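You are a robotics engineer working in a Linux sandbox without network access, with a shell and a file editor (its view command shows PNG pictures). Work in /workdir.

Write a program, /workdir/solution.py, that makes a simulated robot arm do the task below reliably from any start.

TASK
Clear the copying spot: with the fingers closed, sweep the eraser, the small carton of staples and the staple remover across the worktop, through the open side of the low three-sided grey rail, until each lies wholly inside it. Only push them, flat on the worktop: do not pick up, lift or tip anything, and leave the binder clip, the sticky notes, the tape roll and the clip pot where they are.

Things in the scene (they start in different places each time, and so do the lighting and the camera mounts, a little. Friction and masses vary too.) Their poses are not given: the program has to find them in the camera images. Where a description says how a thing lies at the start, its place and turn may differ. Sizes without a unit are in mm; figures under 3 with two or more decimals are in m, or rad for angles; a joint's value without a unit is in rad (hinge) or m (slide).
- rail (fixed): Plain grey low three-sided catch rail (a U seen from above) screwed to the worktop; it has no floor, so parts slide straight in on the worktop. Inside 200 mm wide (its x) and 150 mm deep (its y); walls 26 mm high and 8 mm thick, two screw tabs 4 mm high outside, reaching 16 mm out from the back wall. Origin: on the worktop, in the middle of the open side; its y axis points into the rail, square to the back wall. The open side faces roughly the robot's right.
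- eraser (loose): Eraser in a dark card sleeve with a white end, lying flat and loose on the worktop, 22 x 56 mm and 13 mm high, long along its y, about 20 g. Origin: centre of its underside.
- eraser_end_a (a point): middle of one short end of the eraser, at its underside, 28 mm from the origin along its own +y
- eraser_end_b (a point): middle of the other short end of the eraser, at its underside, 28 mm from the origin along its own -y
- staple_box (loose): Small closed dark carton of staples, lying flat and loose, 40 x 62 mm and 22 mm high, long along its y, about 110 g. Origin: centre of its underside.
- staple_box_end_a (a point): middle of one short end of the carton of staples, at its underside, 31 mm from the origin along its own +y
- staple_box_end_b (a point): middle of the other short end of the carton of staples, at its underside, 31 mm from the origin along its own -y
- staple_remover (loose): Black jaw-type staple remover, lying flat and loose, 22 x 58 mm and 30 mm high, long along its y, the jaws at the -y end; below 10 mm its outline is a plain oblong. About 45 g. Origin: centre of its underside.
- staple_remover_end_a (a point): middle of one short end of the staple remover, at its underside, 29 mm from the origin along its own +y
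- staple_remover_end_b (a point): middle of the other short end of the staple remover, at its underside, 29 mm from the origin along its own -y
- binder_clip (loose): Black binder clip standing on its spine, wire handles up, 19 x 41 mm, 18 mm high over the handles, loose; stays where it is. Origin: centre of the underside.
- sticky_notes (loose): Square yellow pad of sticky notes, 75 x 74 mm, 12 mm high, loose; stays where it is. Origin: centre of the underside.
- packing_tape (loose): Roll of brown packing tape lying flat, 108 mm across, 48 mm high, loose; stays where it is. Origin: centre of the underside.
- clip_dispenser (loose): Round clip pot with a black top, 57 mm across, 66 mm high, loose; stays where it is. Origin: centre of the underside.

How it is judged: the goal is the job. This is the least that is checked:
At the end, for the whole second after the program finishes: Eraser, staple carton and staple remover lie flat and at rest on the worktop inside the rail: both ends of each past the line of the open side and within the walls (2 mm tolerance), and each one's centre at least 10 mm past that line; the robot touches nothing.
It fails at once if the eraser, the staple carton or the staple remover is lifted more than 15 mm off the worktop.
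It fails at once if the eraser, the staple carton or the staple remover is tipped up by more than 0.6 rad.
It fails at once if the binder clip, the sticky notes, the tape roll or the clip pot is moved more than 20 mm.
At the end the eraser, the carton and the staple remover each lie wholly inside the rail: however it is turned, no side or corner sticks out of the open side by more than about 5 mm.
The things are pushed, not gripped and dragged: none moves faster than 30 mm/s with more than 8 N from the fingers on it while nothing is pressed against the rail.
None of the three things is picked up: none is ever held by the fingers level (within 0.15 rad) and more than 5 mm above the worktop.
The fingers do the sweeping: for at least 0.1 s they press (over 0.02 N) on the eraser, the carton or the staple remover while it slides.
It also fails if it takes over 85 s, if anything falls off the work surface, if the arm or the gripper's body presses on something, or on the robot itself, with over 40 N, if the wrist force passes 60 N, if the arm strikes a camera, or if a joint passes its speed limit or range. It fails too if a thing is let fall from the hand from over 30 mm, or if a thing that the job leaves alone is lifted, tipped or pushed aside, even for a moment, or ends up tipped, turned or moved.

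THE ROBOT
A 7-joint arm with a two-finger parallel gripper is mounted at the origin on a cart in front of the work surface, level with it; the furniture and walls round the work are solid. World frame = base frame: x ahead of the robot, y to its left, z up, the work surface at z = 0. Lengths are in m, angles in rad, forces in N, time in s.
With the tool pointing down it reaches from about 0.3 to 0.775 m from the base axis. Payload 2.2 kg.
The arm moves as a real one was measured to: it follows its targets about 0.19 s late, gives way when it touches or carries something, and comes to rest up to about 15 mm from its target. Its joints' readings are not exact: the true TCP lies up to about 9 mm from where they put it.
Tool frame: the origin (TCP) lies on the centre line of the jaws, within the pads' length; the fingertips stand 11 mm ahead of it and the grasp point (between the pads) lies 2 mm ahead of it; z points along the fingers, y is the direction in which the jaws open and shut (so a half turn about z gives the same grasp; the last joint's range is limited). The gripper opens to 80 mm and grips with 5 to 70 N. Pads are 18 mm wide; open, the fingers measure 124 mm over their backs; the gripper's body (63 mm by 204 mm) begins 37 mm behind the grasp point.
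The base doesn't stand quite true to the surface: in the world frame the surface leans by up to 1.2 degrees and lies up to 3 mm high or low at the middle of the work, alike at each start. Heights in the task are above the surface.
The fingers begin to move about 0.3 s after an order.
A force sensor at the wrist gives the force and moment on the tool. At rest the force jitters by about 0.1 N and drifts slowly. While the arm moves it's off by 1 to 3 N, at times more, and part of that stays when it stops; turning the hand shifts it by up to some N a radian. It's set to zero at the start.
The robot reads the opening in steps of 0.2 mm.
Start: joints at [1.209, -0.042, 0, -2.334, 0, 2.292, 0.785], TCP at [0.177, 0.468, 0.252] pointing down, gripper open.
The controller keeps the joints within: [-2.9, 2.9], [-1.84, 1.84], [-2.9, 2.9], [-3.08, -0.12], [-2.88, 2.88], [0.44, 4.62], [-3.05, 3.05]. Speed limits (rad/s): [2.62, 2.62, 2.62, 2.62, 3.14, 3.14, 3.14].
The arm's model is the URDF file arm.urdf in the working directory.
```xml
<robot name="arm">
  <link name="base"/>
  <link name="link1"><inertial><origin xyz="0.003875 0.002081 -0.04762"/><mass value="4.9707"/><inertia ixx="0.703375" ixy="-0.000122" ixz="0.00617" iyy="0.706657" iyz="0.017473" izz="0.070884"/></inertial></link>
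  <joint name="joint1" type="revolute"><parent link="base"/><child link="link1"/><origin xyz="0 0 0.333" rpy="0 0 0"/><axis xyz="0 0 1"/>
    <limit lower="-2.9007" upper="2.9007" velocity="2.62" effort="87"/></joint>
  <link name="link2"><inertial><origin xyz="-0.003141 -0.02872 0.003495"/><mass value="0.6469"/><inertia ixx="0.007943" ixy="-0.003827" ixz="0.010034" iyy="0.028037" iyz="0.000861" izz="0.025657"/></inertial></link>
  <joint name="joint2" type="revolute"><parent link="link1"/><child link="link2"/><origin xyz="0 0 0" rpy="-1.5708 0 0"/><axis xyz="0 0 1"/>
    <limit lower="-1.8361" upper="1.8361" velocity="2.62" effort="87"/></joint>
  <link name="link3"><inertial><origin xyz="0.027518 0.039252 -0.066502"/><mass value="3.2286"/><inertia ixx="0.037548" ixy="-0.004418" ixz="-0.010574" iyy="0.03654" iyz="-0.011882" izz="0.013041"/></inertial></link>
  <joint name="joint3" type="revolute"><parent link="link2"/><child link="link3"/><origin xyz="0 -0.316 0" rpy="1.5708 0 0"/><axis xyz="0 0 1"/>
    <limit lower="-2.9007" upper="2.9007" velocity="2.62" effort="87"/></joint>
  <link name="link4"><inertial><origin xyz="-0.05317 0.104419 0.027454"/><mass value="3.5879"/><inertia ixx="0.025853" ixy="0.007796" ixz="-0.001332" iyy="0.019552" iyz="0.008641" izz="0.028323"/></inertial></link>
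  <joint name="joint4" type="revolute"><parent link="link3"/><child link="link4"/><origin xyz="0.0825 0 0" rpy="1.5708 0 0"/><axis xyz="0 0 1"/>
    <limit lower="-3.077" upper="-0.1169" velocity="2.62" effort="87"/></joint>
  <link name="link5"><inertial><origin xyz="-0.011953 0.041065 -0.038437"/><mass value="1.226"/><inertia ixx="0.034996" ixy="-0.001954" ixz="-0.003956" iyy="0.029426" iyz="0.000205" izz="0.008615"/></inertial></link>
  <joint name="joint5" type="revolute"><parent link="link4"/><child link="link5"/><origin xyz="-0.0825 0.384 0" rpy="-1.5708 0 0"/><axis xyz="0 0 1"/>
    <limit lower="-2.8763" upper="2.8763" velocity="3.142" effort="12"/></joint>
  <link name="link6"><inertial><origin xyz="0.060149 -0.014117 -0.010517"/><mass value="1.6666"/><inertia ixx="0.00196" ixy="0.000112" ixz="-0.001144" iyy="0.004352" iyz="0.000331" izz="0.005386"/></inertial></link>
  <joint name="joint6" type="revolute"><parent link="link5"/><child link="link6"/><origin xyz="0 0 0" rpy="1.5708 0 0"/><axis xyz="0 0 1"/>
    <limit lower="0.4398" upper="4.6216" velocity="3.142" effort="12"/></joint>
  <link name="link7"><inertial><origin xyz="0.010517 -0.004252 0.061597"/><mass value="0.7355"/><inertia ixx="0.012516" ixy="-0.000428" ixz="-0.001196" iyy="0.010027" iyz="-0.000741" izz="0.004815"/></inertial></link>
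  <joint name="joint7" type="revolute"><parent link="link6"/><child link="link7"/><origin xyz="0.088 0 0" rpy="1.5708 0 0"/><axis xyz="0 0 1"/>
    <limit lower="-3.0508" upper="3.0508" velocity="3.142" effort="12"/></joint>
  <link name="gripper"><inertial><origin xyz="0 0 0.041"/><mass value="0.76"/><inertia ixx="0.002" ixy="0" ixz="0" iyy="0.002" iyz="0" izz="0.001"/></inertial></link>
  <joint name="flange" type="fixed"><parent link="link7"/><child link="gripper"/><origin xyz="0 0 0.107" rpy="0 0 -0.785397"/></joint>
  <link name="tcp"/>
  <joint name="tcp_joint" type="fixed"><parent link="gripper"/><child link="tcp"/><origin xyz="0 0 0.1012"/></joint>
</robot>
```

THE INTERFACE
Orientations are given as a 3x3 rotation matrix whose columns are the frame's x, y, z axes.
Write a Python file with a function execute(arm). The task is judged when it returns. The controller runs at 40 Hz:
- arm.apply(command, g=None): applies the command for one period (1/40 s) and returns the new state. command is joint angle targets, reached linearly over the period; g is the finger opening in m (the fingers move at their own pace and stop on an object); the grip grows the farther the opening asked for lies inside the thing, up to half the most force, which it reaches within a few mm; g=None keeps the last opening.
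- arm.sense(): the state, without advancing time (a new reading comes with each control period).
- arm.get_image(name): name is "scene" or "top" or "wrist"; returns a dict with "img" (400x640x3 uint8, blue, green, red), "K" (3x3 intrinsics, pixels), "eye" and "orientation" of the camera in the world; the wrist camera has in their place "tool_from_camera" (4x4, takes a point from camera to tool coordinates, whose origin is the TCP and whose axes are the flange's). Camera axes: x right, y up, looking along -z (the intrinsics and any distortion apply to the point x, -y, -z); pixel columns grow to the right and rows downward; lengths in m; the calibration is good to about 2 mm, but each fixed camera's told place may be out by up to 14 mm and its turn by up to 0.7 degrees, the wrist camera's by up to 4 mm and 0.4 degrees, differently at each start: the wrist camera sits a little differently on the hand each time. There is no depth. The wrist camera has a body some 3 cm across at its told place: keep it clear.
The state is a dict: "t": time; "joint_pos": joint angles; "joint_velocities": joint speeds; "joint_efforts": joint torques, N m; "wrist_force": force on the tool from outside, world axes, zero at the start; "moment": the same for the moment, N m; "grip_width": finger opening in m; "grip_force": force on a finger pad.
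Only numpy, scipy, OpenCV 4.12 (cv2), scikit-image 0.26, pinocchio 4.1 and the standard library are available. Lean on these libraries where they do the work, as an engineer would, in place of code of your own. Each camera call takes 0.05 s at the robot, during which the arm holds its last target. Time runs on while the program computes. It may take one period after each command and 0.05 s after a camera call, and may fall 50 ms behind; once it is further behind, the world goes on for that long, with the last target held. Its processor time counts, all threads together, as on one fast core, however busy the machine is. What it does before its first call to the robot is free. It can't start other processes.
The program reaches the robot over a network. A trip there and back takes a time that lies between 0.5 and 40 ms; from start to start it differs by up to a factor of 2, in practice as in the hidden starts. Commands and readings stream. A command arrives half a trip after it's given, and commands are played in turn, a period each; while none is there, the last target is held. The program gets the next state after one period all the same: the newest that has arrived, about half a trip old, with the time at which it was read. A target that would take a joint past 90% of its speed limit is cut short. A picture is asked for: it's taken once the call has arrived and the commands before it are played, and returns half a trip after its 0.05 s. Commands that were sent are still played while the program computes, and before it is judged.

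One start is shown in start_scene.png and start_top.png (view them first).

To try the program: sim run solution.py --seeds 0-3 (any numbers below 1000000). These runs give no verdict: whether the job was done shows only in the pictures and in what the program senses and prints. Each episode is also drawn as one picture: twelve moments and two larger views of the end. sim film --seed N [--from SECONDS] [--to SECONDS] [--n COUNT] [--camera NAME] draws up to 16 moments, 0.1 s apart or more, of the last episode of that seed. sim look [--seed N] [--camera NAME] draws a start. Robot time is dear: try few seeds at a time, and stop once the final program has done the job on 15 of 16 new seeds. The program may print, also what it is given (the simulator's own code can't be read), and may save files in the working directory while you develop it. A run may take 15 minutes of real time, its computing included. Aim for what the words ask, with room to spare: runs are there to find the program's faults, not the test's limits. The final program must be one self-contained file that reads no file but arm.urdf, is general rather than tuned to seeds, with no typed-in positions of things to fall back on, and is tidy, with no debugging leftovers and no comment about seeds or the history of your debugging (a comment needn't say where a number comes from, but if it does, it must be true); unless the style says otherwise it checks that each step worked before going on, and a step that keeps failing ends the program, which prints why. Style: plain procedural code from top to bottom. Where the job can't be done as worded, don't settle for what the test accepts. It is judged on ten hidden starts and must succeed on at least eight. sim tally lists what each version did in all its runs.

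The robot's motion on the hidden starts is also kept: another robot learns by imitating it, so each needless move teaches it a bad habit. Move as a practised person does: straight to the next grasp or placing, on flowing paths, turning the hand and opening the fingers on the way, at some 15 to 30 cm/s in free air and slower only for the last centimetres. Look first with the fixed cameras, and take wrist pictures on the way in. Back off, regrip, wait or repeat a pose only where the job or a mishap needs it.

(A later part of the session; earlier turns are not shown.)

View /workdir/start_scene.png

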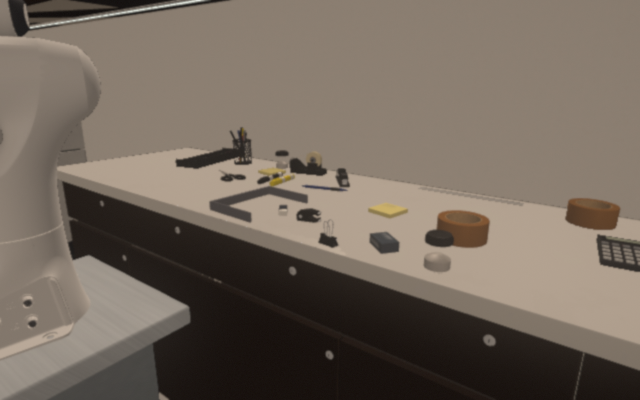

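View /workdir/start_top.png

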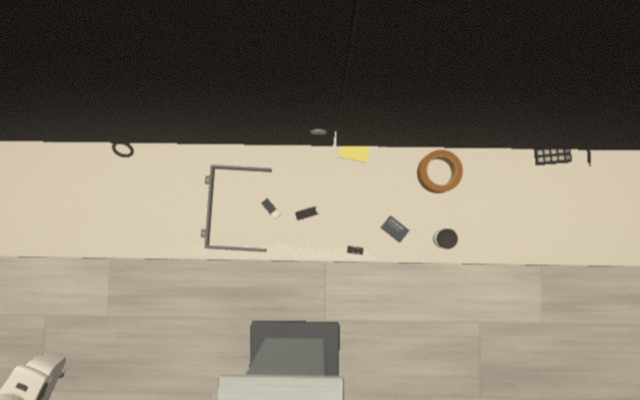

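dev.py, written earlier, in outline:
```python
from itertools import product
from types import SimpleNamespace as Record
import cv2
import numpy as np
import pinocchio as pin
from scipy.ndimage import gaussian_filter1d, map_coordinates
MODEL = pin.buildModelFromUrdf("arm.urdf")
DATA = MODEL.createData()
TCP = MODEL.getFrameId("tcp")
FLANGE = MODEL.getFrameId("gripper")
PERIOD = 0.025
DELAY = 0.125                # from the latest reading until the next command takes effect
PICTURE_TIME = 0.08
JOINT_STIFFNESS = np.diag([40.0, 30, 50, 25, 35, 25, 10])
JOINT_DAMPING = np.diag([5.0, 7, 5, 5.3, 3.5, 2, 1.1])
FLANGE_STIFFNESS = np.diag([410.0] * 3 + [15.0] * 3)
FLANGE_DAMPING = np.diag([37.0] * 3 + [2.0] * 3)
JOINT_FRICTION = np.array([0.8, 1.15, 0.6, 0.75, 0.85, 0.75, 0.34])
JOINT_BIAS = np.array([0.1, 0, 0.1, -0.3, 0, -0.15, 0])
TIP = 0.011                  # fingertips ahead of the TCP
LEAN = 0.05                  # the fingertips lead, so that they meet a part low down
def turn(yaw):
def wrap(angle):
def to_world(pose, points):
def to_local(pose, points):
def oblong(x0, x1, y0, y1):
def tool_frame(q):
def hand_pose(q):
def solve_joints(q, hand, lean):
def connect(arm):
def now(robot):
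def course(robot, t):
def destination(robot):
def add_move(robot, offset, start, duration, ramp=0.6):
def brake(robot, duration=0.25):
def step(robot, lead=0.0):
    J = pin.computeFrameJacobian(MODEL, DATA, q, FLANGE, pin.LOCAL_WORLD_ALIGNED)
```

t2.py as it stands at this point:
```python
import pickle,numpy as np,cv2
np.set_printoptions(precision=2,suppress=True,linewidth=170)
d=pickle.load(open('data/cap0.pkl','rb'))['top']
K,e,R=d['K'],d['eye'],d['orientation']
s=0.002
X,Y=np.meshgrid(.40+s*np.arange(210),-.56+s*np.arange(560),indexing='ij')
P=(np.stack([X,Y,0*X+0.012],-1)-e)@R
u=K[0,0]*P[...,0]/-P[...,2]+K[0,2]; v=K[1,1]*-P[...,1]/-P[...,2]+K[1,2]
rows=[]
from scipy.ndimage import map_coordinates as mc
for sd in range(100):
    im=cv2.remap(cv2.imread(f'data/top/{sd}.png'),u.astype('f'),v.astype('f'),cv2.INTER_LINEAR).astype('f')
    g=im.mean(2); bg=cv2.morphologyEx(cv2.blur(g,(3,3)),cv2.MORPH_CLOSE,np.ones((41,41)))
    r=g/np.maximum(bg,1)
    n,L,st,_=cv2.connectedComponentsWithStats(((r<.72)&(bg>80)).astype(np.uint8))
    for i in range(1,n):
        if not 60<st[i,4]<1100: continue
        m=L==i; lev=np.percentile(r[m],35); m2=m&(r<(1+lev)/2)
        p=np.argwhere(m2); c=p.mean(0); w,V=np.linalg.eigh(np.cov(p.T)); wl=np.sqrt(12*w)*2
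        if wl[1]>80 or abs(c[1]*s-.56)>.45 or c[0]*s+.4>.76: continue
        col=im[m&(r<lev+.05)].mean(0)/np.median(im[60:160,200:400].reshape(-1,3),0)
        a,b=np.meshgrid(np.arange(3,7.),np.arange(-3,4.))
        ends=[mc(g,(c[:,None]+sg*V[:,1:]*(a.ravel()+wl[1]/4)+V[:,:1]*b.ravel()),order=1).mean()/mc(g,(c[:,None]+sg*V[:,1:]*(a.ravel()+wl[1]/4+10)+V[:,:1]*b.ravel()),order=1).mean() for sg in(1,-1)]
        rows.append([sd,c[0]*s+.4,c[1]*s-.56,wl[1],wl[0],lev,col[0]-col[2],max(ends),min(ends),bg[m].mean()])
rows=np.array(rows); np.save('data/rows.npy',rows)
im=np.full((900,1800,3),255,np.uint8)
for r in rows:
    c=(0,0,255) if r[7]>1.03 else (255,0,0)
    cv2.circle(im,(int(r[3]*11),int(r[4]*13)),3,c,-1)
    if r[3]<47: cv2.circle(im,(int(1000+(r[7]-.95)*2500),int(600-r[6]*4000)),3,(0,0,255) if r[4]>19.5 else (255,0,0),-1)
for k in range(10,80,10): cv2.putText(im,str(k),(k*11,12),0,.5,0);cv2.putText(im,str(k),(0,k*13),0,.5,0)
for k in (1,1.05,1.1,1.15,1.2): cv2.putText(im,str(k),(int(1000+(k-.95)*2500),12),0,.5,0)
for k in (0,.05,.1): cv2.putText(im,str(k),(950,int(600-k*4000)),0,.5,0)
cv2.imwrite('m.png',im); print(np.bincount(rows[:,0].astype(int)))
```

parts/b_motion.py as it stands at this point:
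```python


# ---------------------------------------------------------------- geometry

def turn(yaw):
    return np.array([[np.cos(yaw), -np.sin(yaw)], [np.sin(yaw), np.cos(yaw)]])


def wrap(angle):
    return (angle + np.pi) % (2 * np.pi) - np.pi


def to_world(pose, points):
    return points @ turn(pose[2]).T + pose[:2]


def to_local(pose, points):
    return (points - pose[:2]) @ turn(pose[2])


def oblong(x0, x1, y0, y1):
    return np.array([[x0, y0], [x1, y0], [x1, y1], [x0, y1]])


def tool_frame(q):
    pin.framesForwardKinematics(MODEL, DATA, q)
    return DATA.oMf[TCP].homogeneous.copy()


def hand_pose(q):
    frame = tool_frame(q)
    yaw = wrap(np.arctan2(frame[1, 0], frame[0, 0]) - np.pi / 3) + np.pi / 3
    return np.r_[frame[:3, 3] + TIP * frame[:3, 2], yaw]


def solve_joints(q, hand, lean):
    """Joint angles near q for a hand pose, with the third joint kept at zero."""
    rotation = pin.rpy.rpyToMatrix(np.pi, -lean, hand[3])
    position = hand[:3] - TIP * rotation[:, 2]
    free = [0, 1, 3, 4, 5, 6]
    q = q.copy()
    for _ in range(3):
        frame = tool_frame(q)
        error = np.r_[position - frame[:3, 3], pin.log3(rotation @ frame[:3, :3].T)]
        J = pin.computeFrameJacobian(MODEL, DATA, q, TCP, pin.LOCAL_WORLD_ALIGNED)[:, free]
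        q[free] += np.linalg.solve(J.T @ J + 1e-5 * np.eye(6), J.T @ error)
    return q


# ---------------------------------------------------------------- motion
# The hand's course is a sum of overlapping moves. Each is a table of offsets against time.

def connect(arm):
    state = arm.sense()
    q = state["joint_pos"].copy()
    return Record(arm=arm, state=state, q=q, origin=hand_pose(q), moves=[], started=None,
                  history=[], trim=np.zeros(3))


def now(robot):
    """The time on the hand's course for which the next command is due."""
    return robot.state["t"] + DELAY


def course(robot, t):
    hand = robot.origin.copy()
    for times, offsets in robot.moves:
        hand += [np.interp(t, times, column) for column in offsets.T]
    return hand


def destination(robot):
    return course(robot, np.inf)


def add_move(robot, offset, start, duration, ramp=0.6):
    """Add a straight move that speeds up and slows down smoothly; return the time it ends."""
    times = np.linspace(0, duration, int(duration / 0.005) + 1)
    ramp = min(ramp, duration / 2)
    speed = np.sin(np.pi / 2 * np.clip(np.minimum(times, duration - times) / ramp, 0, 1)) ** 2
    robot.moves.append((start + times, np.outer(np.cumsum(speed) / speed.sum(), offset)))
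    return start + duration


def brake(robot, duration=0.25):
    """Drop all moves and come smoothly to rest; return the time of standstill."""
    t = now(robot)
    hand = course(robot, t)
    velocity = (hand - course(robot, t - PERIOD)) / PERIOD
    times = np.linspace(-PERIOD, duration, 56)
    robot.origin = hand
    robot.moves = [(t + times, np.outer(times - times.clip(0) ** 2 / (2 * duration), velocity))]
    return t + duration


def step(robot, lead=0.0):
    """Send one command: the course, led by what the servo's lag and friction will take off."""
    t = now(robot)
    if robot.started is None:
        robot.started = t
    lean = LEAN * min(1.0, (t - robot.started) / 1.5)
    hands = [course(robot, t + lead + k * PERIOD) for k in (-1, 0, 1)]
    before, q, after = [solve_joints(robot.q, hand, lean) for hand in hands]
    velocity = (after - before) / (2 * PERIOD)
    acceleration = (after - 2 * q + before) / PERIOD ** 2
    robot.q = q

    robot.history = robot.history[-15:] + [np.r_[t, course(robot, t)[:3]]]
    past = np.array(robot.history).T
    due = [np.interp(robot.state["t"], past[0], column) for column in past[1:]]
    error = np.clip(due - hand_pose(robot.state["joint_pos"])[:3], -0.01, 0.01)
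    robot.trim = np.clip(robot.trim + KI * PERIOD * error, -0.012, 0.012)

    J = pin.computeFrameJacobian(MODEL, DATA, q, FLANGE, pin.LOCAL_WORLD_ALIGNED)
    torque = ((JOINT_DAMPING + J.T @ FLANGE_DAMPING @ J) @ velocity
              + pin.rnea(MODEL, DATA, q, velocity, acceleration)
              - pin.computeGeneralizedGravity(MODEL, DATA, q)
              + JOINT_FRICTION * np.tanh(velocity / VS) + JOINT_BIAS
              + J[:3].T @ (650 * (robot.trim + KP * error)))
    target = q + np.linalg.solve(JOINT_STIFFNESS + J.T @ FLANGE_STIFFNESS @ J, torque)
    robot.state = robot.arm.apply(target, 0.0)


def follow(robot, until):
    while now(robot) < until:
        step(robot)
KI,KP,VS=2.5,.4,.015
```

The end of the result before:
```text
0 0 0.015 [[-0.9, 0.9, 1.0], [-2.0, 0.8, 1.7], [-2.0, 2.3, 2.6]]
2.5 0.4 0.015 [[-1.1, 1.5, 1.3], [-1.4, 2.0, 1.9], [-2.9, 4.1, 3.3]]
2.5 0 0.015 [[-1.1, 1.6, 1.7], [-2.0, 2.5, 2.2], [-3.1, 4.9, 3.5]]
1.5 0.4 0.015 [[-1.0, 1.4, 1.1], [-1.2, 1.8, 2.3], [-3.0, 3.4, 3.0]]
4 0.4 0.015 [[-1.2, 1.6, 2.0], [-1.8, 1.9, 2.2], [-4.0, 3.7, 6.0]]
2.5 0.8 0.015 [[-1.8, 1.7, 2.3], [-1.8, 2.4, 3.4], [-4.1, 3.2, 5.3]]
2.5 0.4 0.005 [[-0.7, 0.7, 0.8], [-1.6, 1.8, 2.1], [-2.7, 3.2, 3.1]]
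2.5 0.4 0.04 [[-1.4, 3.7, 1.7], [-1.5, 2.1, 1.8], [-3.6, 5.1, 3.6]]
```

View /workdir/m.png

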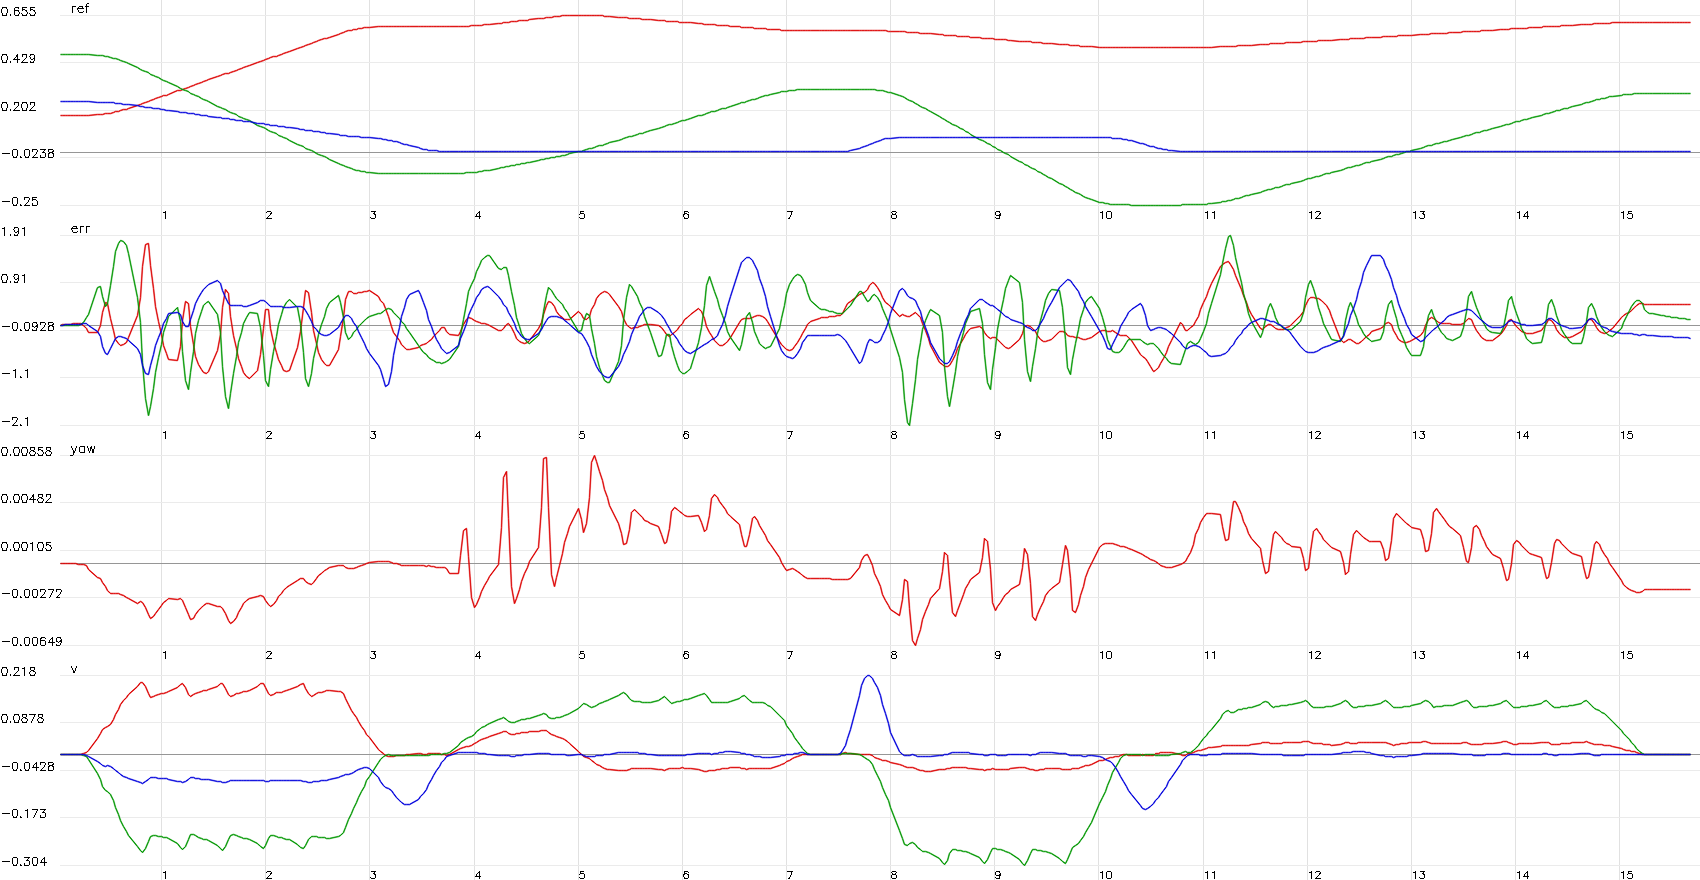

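```bash
cd /workdir; sed -i 's/^KI,KP,VS=.*//; s/KI \* PERIOD/1.5 * PERIOD/; s/KP \* error/0.4 * error/; s#velocity / VS#velocity / 0.008#' parts/b_motion.py
cat > parts/a2_const.py <<'E'

# The things. A part's x axis runs along it, towards its pale end (the eraser's rubber, the
# remover's jaws); "dark" is the length, width and x offset of what shows dark from above.
PARTS = {
    "eraser": Record(half=(0.028, 0.011), dark=(0.0365, 0.0213, -0.0095)),
    "carton": Record(half=(0.031, 0.020), dark=(0.061, 0.0405, 0.0)),
    "remover": Record(half=(0.029, 0.011), dark=(0.052, 0.0225, -0.002)),
}
CLIP_DARK, POT_DARK = (0.0395, 0.017), (0.048, 0.045)
POT_RADIUS, POT_HEIGHT = 0.0285, 0.066
TAPE_RADIUS, TAPE_HEIGHT = 0.054, 0.048
# The rail's x axis points into it from the middle of its open side.
RAIL_DEPTH, RAIL_HALF, WALL, WALL_HEIGHT = 0.150, 0.100, 0.008, 0.026
WALLS = [(0, RAIL_DEPTH + WALL, RAIL_HALF, RAIL_HALF + WALL),
         (0, RAIL_DEPTH + WALL, -RAIL_HALF - WALL, -RAIL_HALF),
         (RAIL_DEPTH, RAIL_DEPTH + WALL, -RAIL_HALF - WALL, RAIL_HALF + WALL)]

# The map covers the space in front of the robot; its rows run along x.
MAP_CORNER, MAP_SHAPE, CELL, MAP_HEIGHT = np.array([0.38, -0.58]), (230, 580), 0.002, 0.012
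E
cat > parts/c_survey.py <<'E'
# ---------------------------------------------------------------- the top camera

def project(K, camera, points):
    """Pixels of world points, for a camera at the 4x4 pose given."""
    local = (points - camera[:3, 3]) @ camera[:3, :3]
    return K[:2, 2] + np.diag(K)[:2] * local[..., :2] * [1, -1] / -local[..., 2:]


def fill(image, polygon, value=1):
    cells = ((polygon - MAP_CORNER) / CELL)[:, ::-1]
    cv2.fillPoly(image, [np.round(cells * 16).astype(np.int32)], value, shift=4)


def sample(image, points):
    cells = np.moveaxis((points - MAP_CORNER) / CELL, -1, 0)
    return map_coordinates(image, cells, order=1, mode="nearest")


def find_rail(shade):
    """The pose at which the rail's walls lie best along thin dark lines."""
    dark = np.clip(1 - shade, 0, 0.3)
    ridge = dark - cv2.morphologyEx(dark, cv2.MORPH_OPEN, np.ones((9, 9)))
    ridge = cv2.GaussianBlur(ridge, (0, 0), 1.5)
    side, back = RAIL_HALF + WALL / 2, RAIL_DEPTH + WALL / 2
    u = np.linspace(0, 1, 25)
    line = np.vstack([np.c_[u * back, 0 * u + side], np.c_[u * back, 0 * u - side],
                      np.c_[0 * u + back, (2 * u - 1) * side]])
    padded = np.pad(ridge, 120)
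    best = (0, None)
    for yaw in np.pi / 2 + np.arange(-0.6, 0.61, 0.04):
        cells = np.round(line @ turn(yaw).T / CELL).astype(int) + 120
        score = sum(padded[i:i + MAP_SHAPE[0]:2, j:j + MAP_SHAPE[1]:2] for i, j in cells) / len(line)
        if score.max() > best[0]:
            cell = np.array(np.unravel_index(score.argmax(), score.shape)) * 2
            best = (score.max(), np.r_[MAP_CORNER + cell * CELL, yaw])
    if best[0] < 0.07:
        raise RuntimeError("the top camera does not show the rail")
    shifts = np.arange(-4, 5) * 0.001
    poses = best[1] + np.array(list(product(shifts, shifts, np.arange(-5, 6) * 0.006)))
    points = np.array([to_world(pose, line) for pose in poses])
    return poses[sample(ridge, points).sum(axis=1).argmax()]


def dark_blobs(shade, allowed):
    """Centre, direction, length and width of each dark patch."""
    count, labels, stats, _ = cv2.connectedComponentsWithStats(np.uint8((shade < 0.72) & allowed))
    blobs = []
    for label in np.flatnonzero(stats[1:count, 4] > 80) + 1:
        cells = np.argwhere(labels == label)
        values = shade[tuple(cells.T)]
        points = MAP_CORNER + CELL * cells[values < (1 + np.percentile(values, 35)) / 2]
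        spread, axes = np.linalg.eigh(np.cov(points.T))
        blobs.append(Record(pose=np.r_[points.mean(axis=0), np.arctan2(axes[1, 1], axes[0, 1])],
                            size=np.sqrt(12 * spread[::-1])))
    return blobs


def take_blob(blobs, size, name):
    misfit = [np.hypot(*((blob.size - size) / size)) for blob in blobs]
    if not blobs or min(misfit) > 0.2:
        raise RuntimeError(f"the top camera does not show the {name}")
    return blobs.pop(int(np.argmin(misfit)))


def paleness(grey, pose, length):
    """How much brighter than its surroundings it is just past the +x end of a dark patch."""
    patch = np.array(list(product(length / 2 + np.linspace(0.005, 0.013, 5), (-0.005, 0, 0.005))))
    around = [sample(grey, to_world(pose, patch + offset)).mean()
              for offset in ((0.02, 0), (0, 0.02), (0, -0.02))]
    return sample(grey, to_world(pose, patch)).mean() / np.median(around)


def thing(pose, **more):
    return Record(pose=np.array(pose), mapped=np.array(pose), height=None, **more)


def survey(picture):
    """Find the rail, the parts and the things to keep clear of in the top picture."""
    camera = np.eye(4)
    camera[:3, :3], camera[:3, 3] = picture["orientation"], picture["eye"]
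    grid = MAP_CORNER + CELL * np.stack(np.indices(MAP_SHAPE), axis=-1)
    pixels = project(picture["K"], camera, np.dstack([grid, np.full(MAP_SHAPE, MAP_HEIGHT)]))
    colour = np.float32(cv2.remap(picture["img"], np.float32(pixels), None, cv2.INTER_LINEAR))
    grey = colour.mean(axis=2)
    ground = cv2.morphologyEx(cv2.blur(grey, (3, 3)), cv2.MORPH_CLOSE, np.ones((41, 41)))
    shade = grey / np.maximum(ground, 1)
    lit = ground > 0.6 * np.percentile(grey, 70)
    tint = cv2.blur(colour / np.median(colour[grey > np.percentile(grey, 60)], axis=0), (3, 3))
    blue, green, red = np.moveaxis(tint, 2, 0)

    def lowered(point, height):
        """Where a point really is, that stands this high and shows here on the map."""
        eye = camera[:3, 3]
        return eye[:2] + (point - eye[:2]) * (eye[2] - height) / (eye[2] - MAP_HEIGHT)

    def largest(mask):
        count, labels, stats, _ = cv2.connectedComponentsWithStats(np.uint8(mask & lit))
        if count < 2:
            return np.empty((0, 2), np.float32)
        return np.float32(grid[labels == 1 + stats[1:, 4].argmax()])

    rail = find_rail(np.where(lit, shade, 1))
    brown = largest((blue < 0.65 * red) & (green < 0.82 * red))
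    if len(brown) < 300:
        raise RuntimeError("the top camera does not show the tape roll")
    tape = np.array(cv2.minEnclosingCircle(brown)[0])
    allowed = np.uint8(lit & (np.linalg.norm(grid - tape, axis=2) > TAPE_RADIUS + 0.004))
    for x0, x1, y0, y1 in WALLS:
        fill(allowed, to_world(rail, oblong(x0 - 0.004, x1 + 0.004, y0 - 0.004, y1 + 0.004)), 0)
    blobs = [blob for blob in dark_blobs(shade, allowed > 0)
             if to_local(rail, blob.pose[:2])[0] < RAIL_DEPTH]

    parts = []
    for name, kind in PARTS.items():
        pose = take_blob(blobs, kind.dark[:2], name).pose
        pose = max(pose, pose + [0, 0, np.pi], key=lambda p: paleness(grey, p, kind.dark[0]))
        pose[:2] = to_world(pose, np.array([-kind.dark[2], 0]))
        parts.append(thing(pose, name=name, kind=kind, outline=oblong(*np.outer(kind.half, [-1, 1]).ravel())))

    # What must stay put has an outline on the worktop and, if the hand's body could touch it, a radius.
    circle = np.array([turn(angle)[:, 0] for angle in np.arange(24) * np.pi / 12])
    pot = lowered(take_blob(blobs, POT_DARK, "clip pot").pose[:2], POT_HEIGHT - 0.007)
    clip = take_blob(blobs, CLIP_DARK, "binder clip").pose
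    others = [thing([*pot, 0], outline=POT_RADIUS * circle, radius=POT_RADIUS),
              thing([*lowered(tape, TAPE_HEIGHT / 2), 0], outline=TAPE_RADIUS * circle, radius=TAPE_RADIUS),
              thing(clip, outline=oblong(-0.0205, 0.0205, -0.0095, 0.0095), radius=CLIP_R)]
    yellow = largest((blue < 0.8 * green) & (green > 0.88 * red) & (shade > 0.6))
    if len(yellow) > 20:
        middle = yellow.mean(axis=0)
        others.append(thing([*middle, 0], outline=cv2.convexHull(yellow)[:, 0] - middle, radius=0))
    return Record(rail=thing(rail, name="rail"), parts=parts, others=others, anchors=[])
CLIP_R=0.012
E
cat parts/a_head.py parts/a2_const.py parts/b_motion.py parts/c_survey.py > dev.py
cat > t3.py <<'E'
import dev as S, numpy as np, pickle, cv2, time
d=pickle.load(open('data/cap0.pkl','rb'))['top']; ims=[]; W=[]
cam=np.eye(4);cam[:3,:3]=d['orientation'];cam[:3,3]=d['eye']
for sd in range(100):
    d['img']=cv2.imread(f'data/top/{sd}.png'); t=time.process_time()
    try: w=S.survey(d)
    except RuntimeError as e: print(sd,e); W.append(None); continue
    dt=time.process_time()-t; W.append(w)
    im=cv2.resize(d['img'],None,fx=2,fy=2)
    def dr(p,c,z=.012): cv2.polylines(im,[((S.project(d['K'],cam,np.c_[p,np.full(len(p),z)])*2+.5)*16).astype(np.int32)],True,c,1,cv2.LINE_AA,4)
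    for x in S.WALLS: dr(S.to_world(w.rail.pose,S.oblong(*x)),(0,0,255))
    for p,c in zip(w.parts,[(255,0,0),(0,200,0),(255,0,255)]): dr(S.to_world(p.pose,np.vstack([p.outline[:2],[[.04,0]],p.outline[2:]])),c)
    for p in w.others: dr(S.to_world(p.pose,p.outline),(0,0,255),0.005)
    ims.append(cv2.resize(im[250:560,240:1020],None,fx=.64,fy=.64,interpolation=cv2.INTER_AREA))
print(dt,[i for i,w in enumerate(W) if w and len(w.others)<4]); pickle.dump(W,open('data/worlds.pkl','wb'))
while len(ims)<108: ims.append(0*ims[0])
for k in range(3): cv2.imwrite(f'm{k}.png',np.vstack([np.hstack(ims[i:i+4]) for i in range(k*36,k*36+36,4)]))
E
python3 t3.py
```

View /workdir/m0.png

View /workdir/m1.png

```text
0.15521970700000054 []
```

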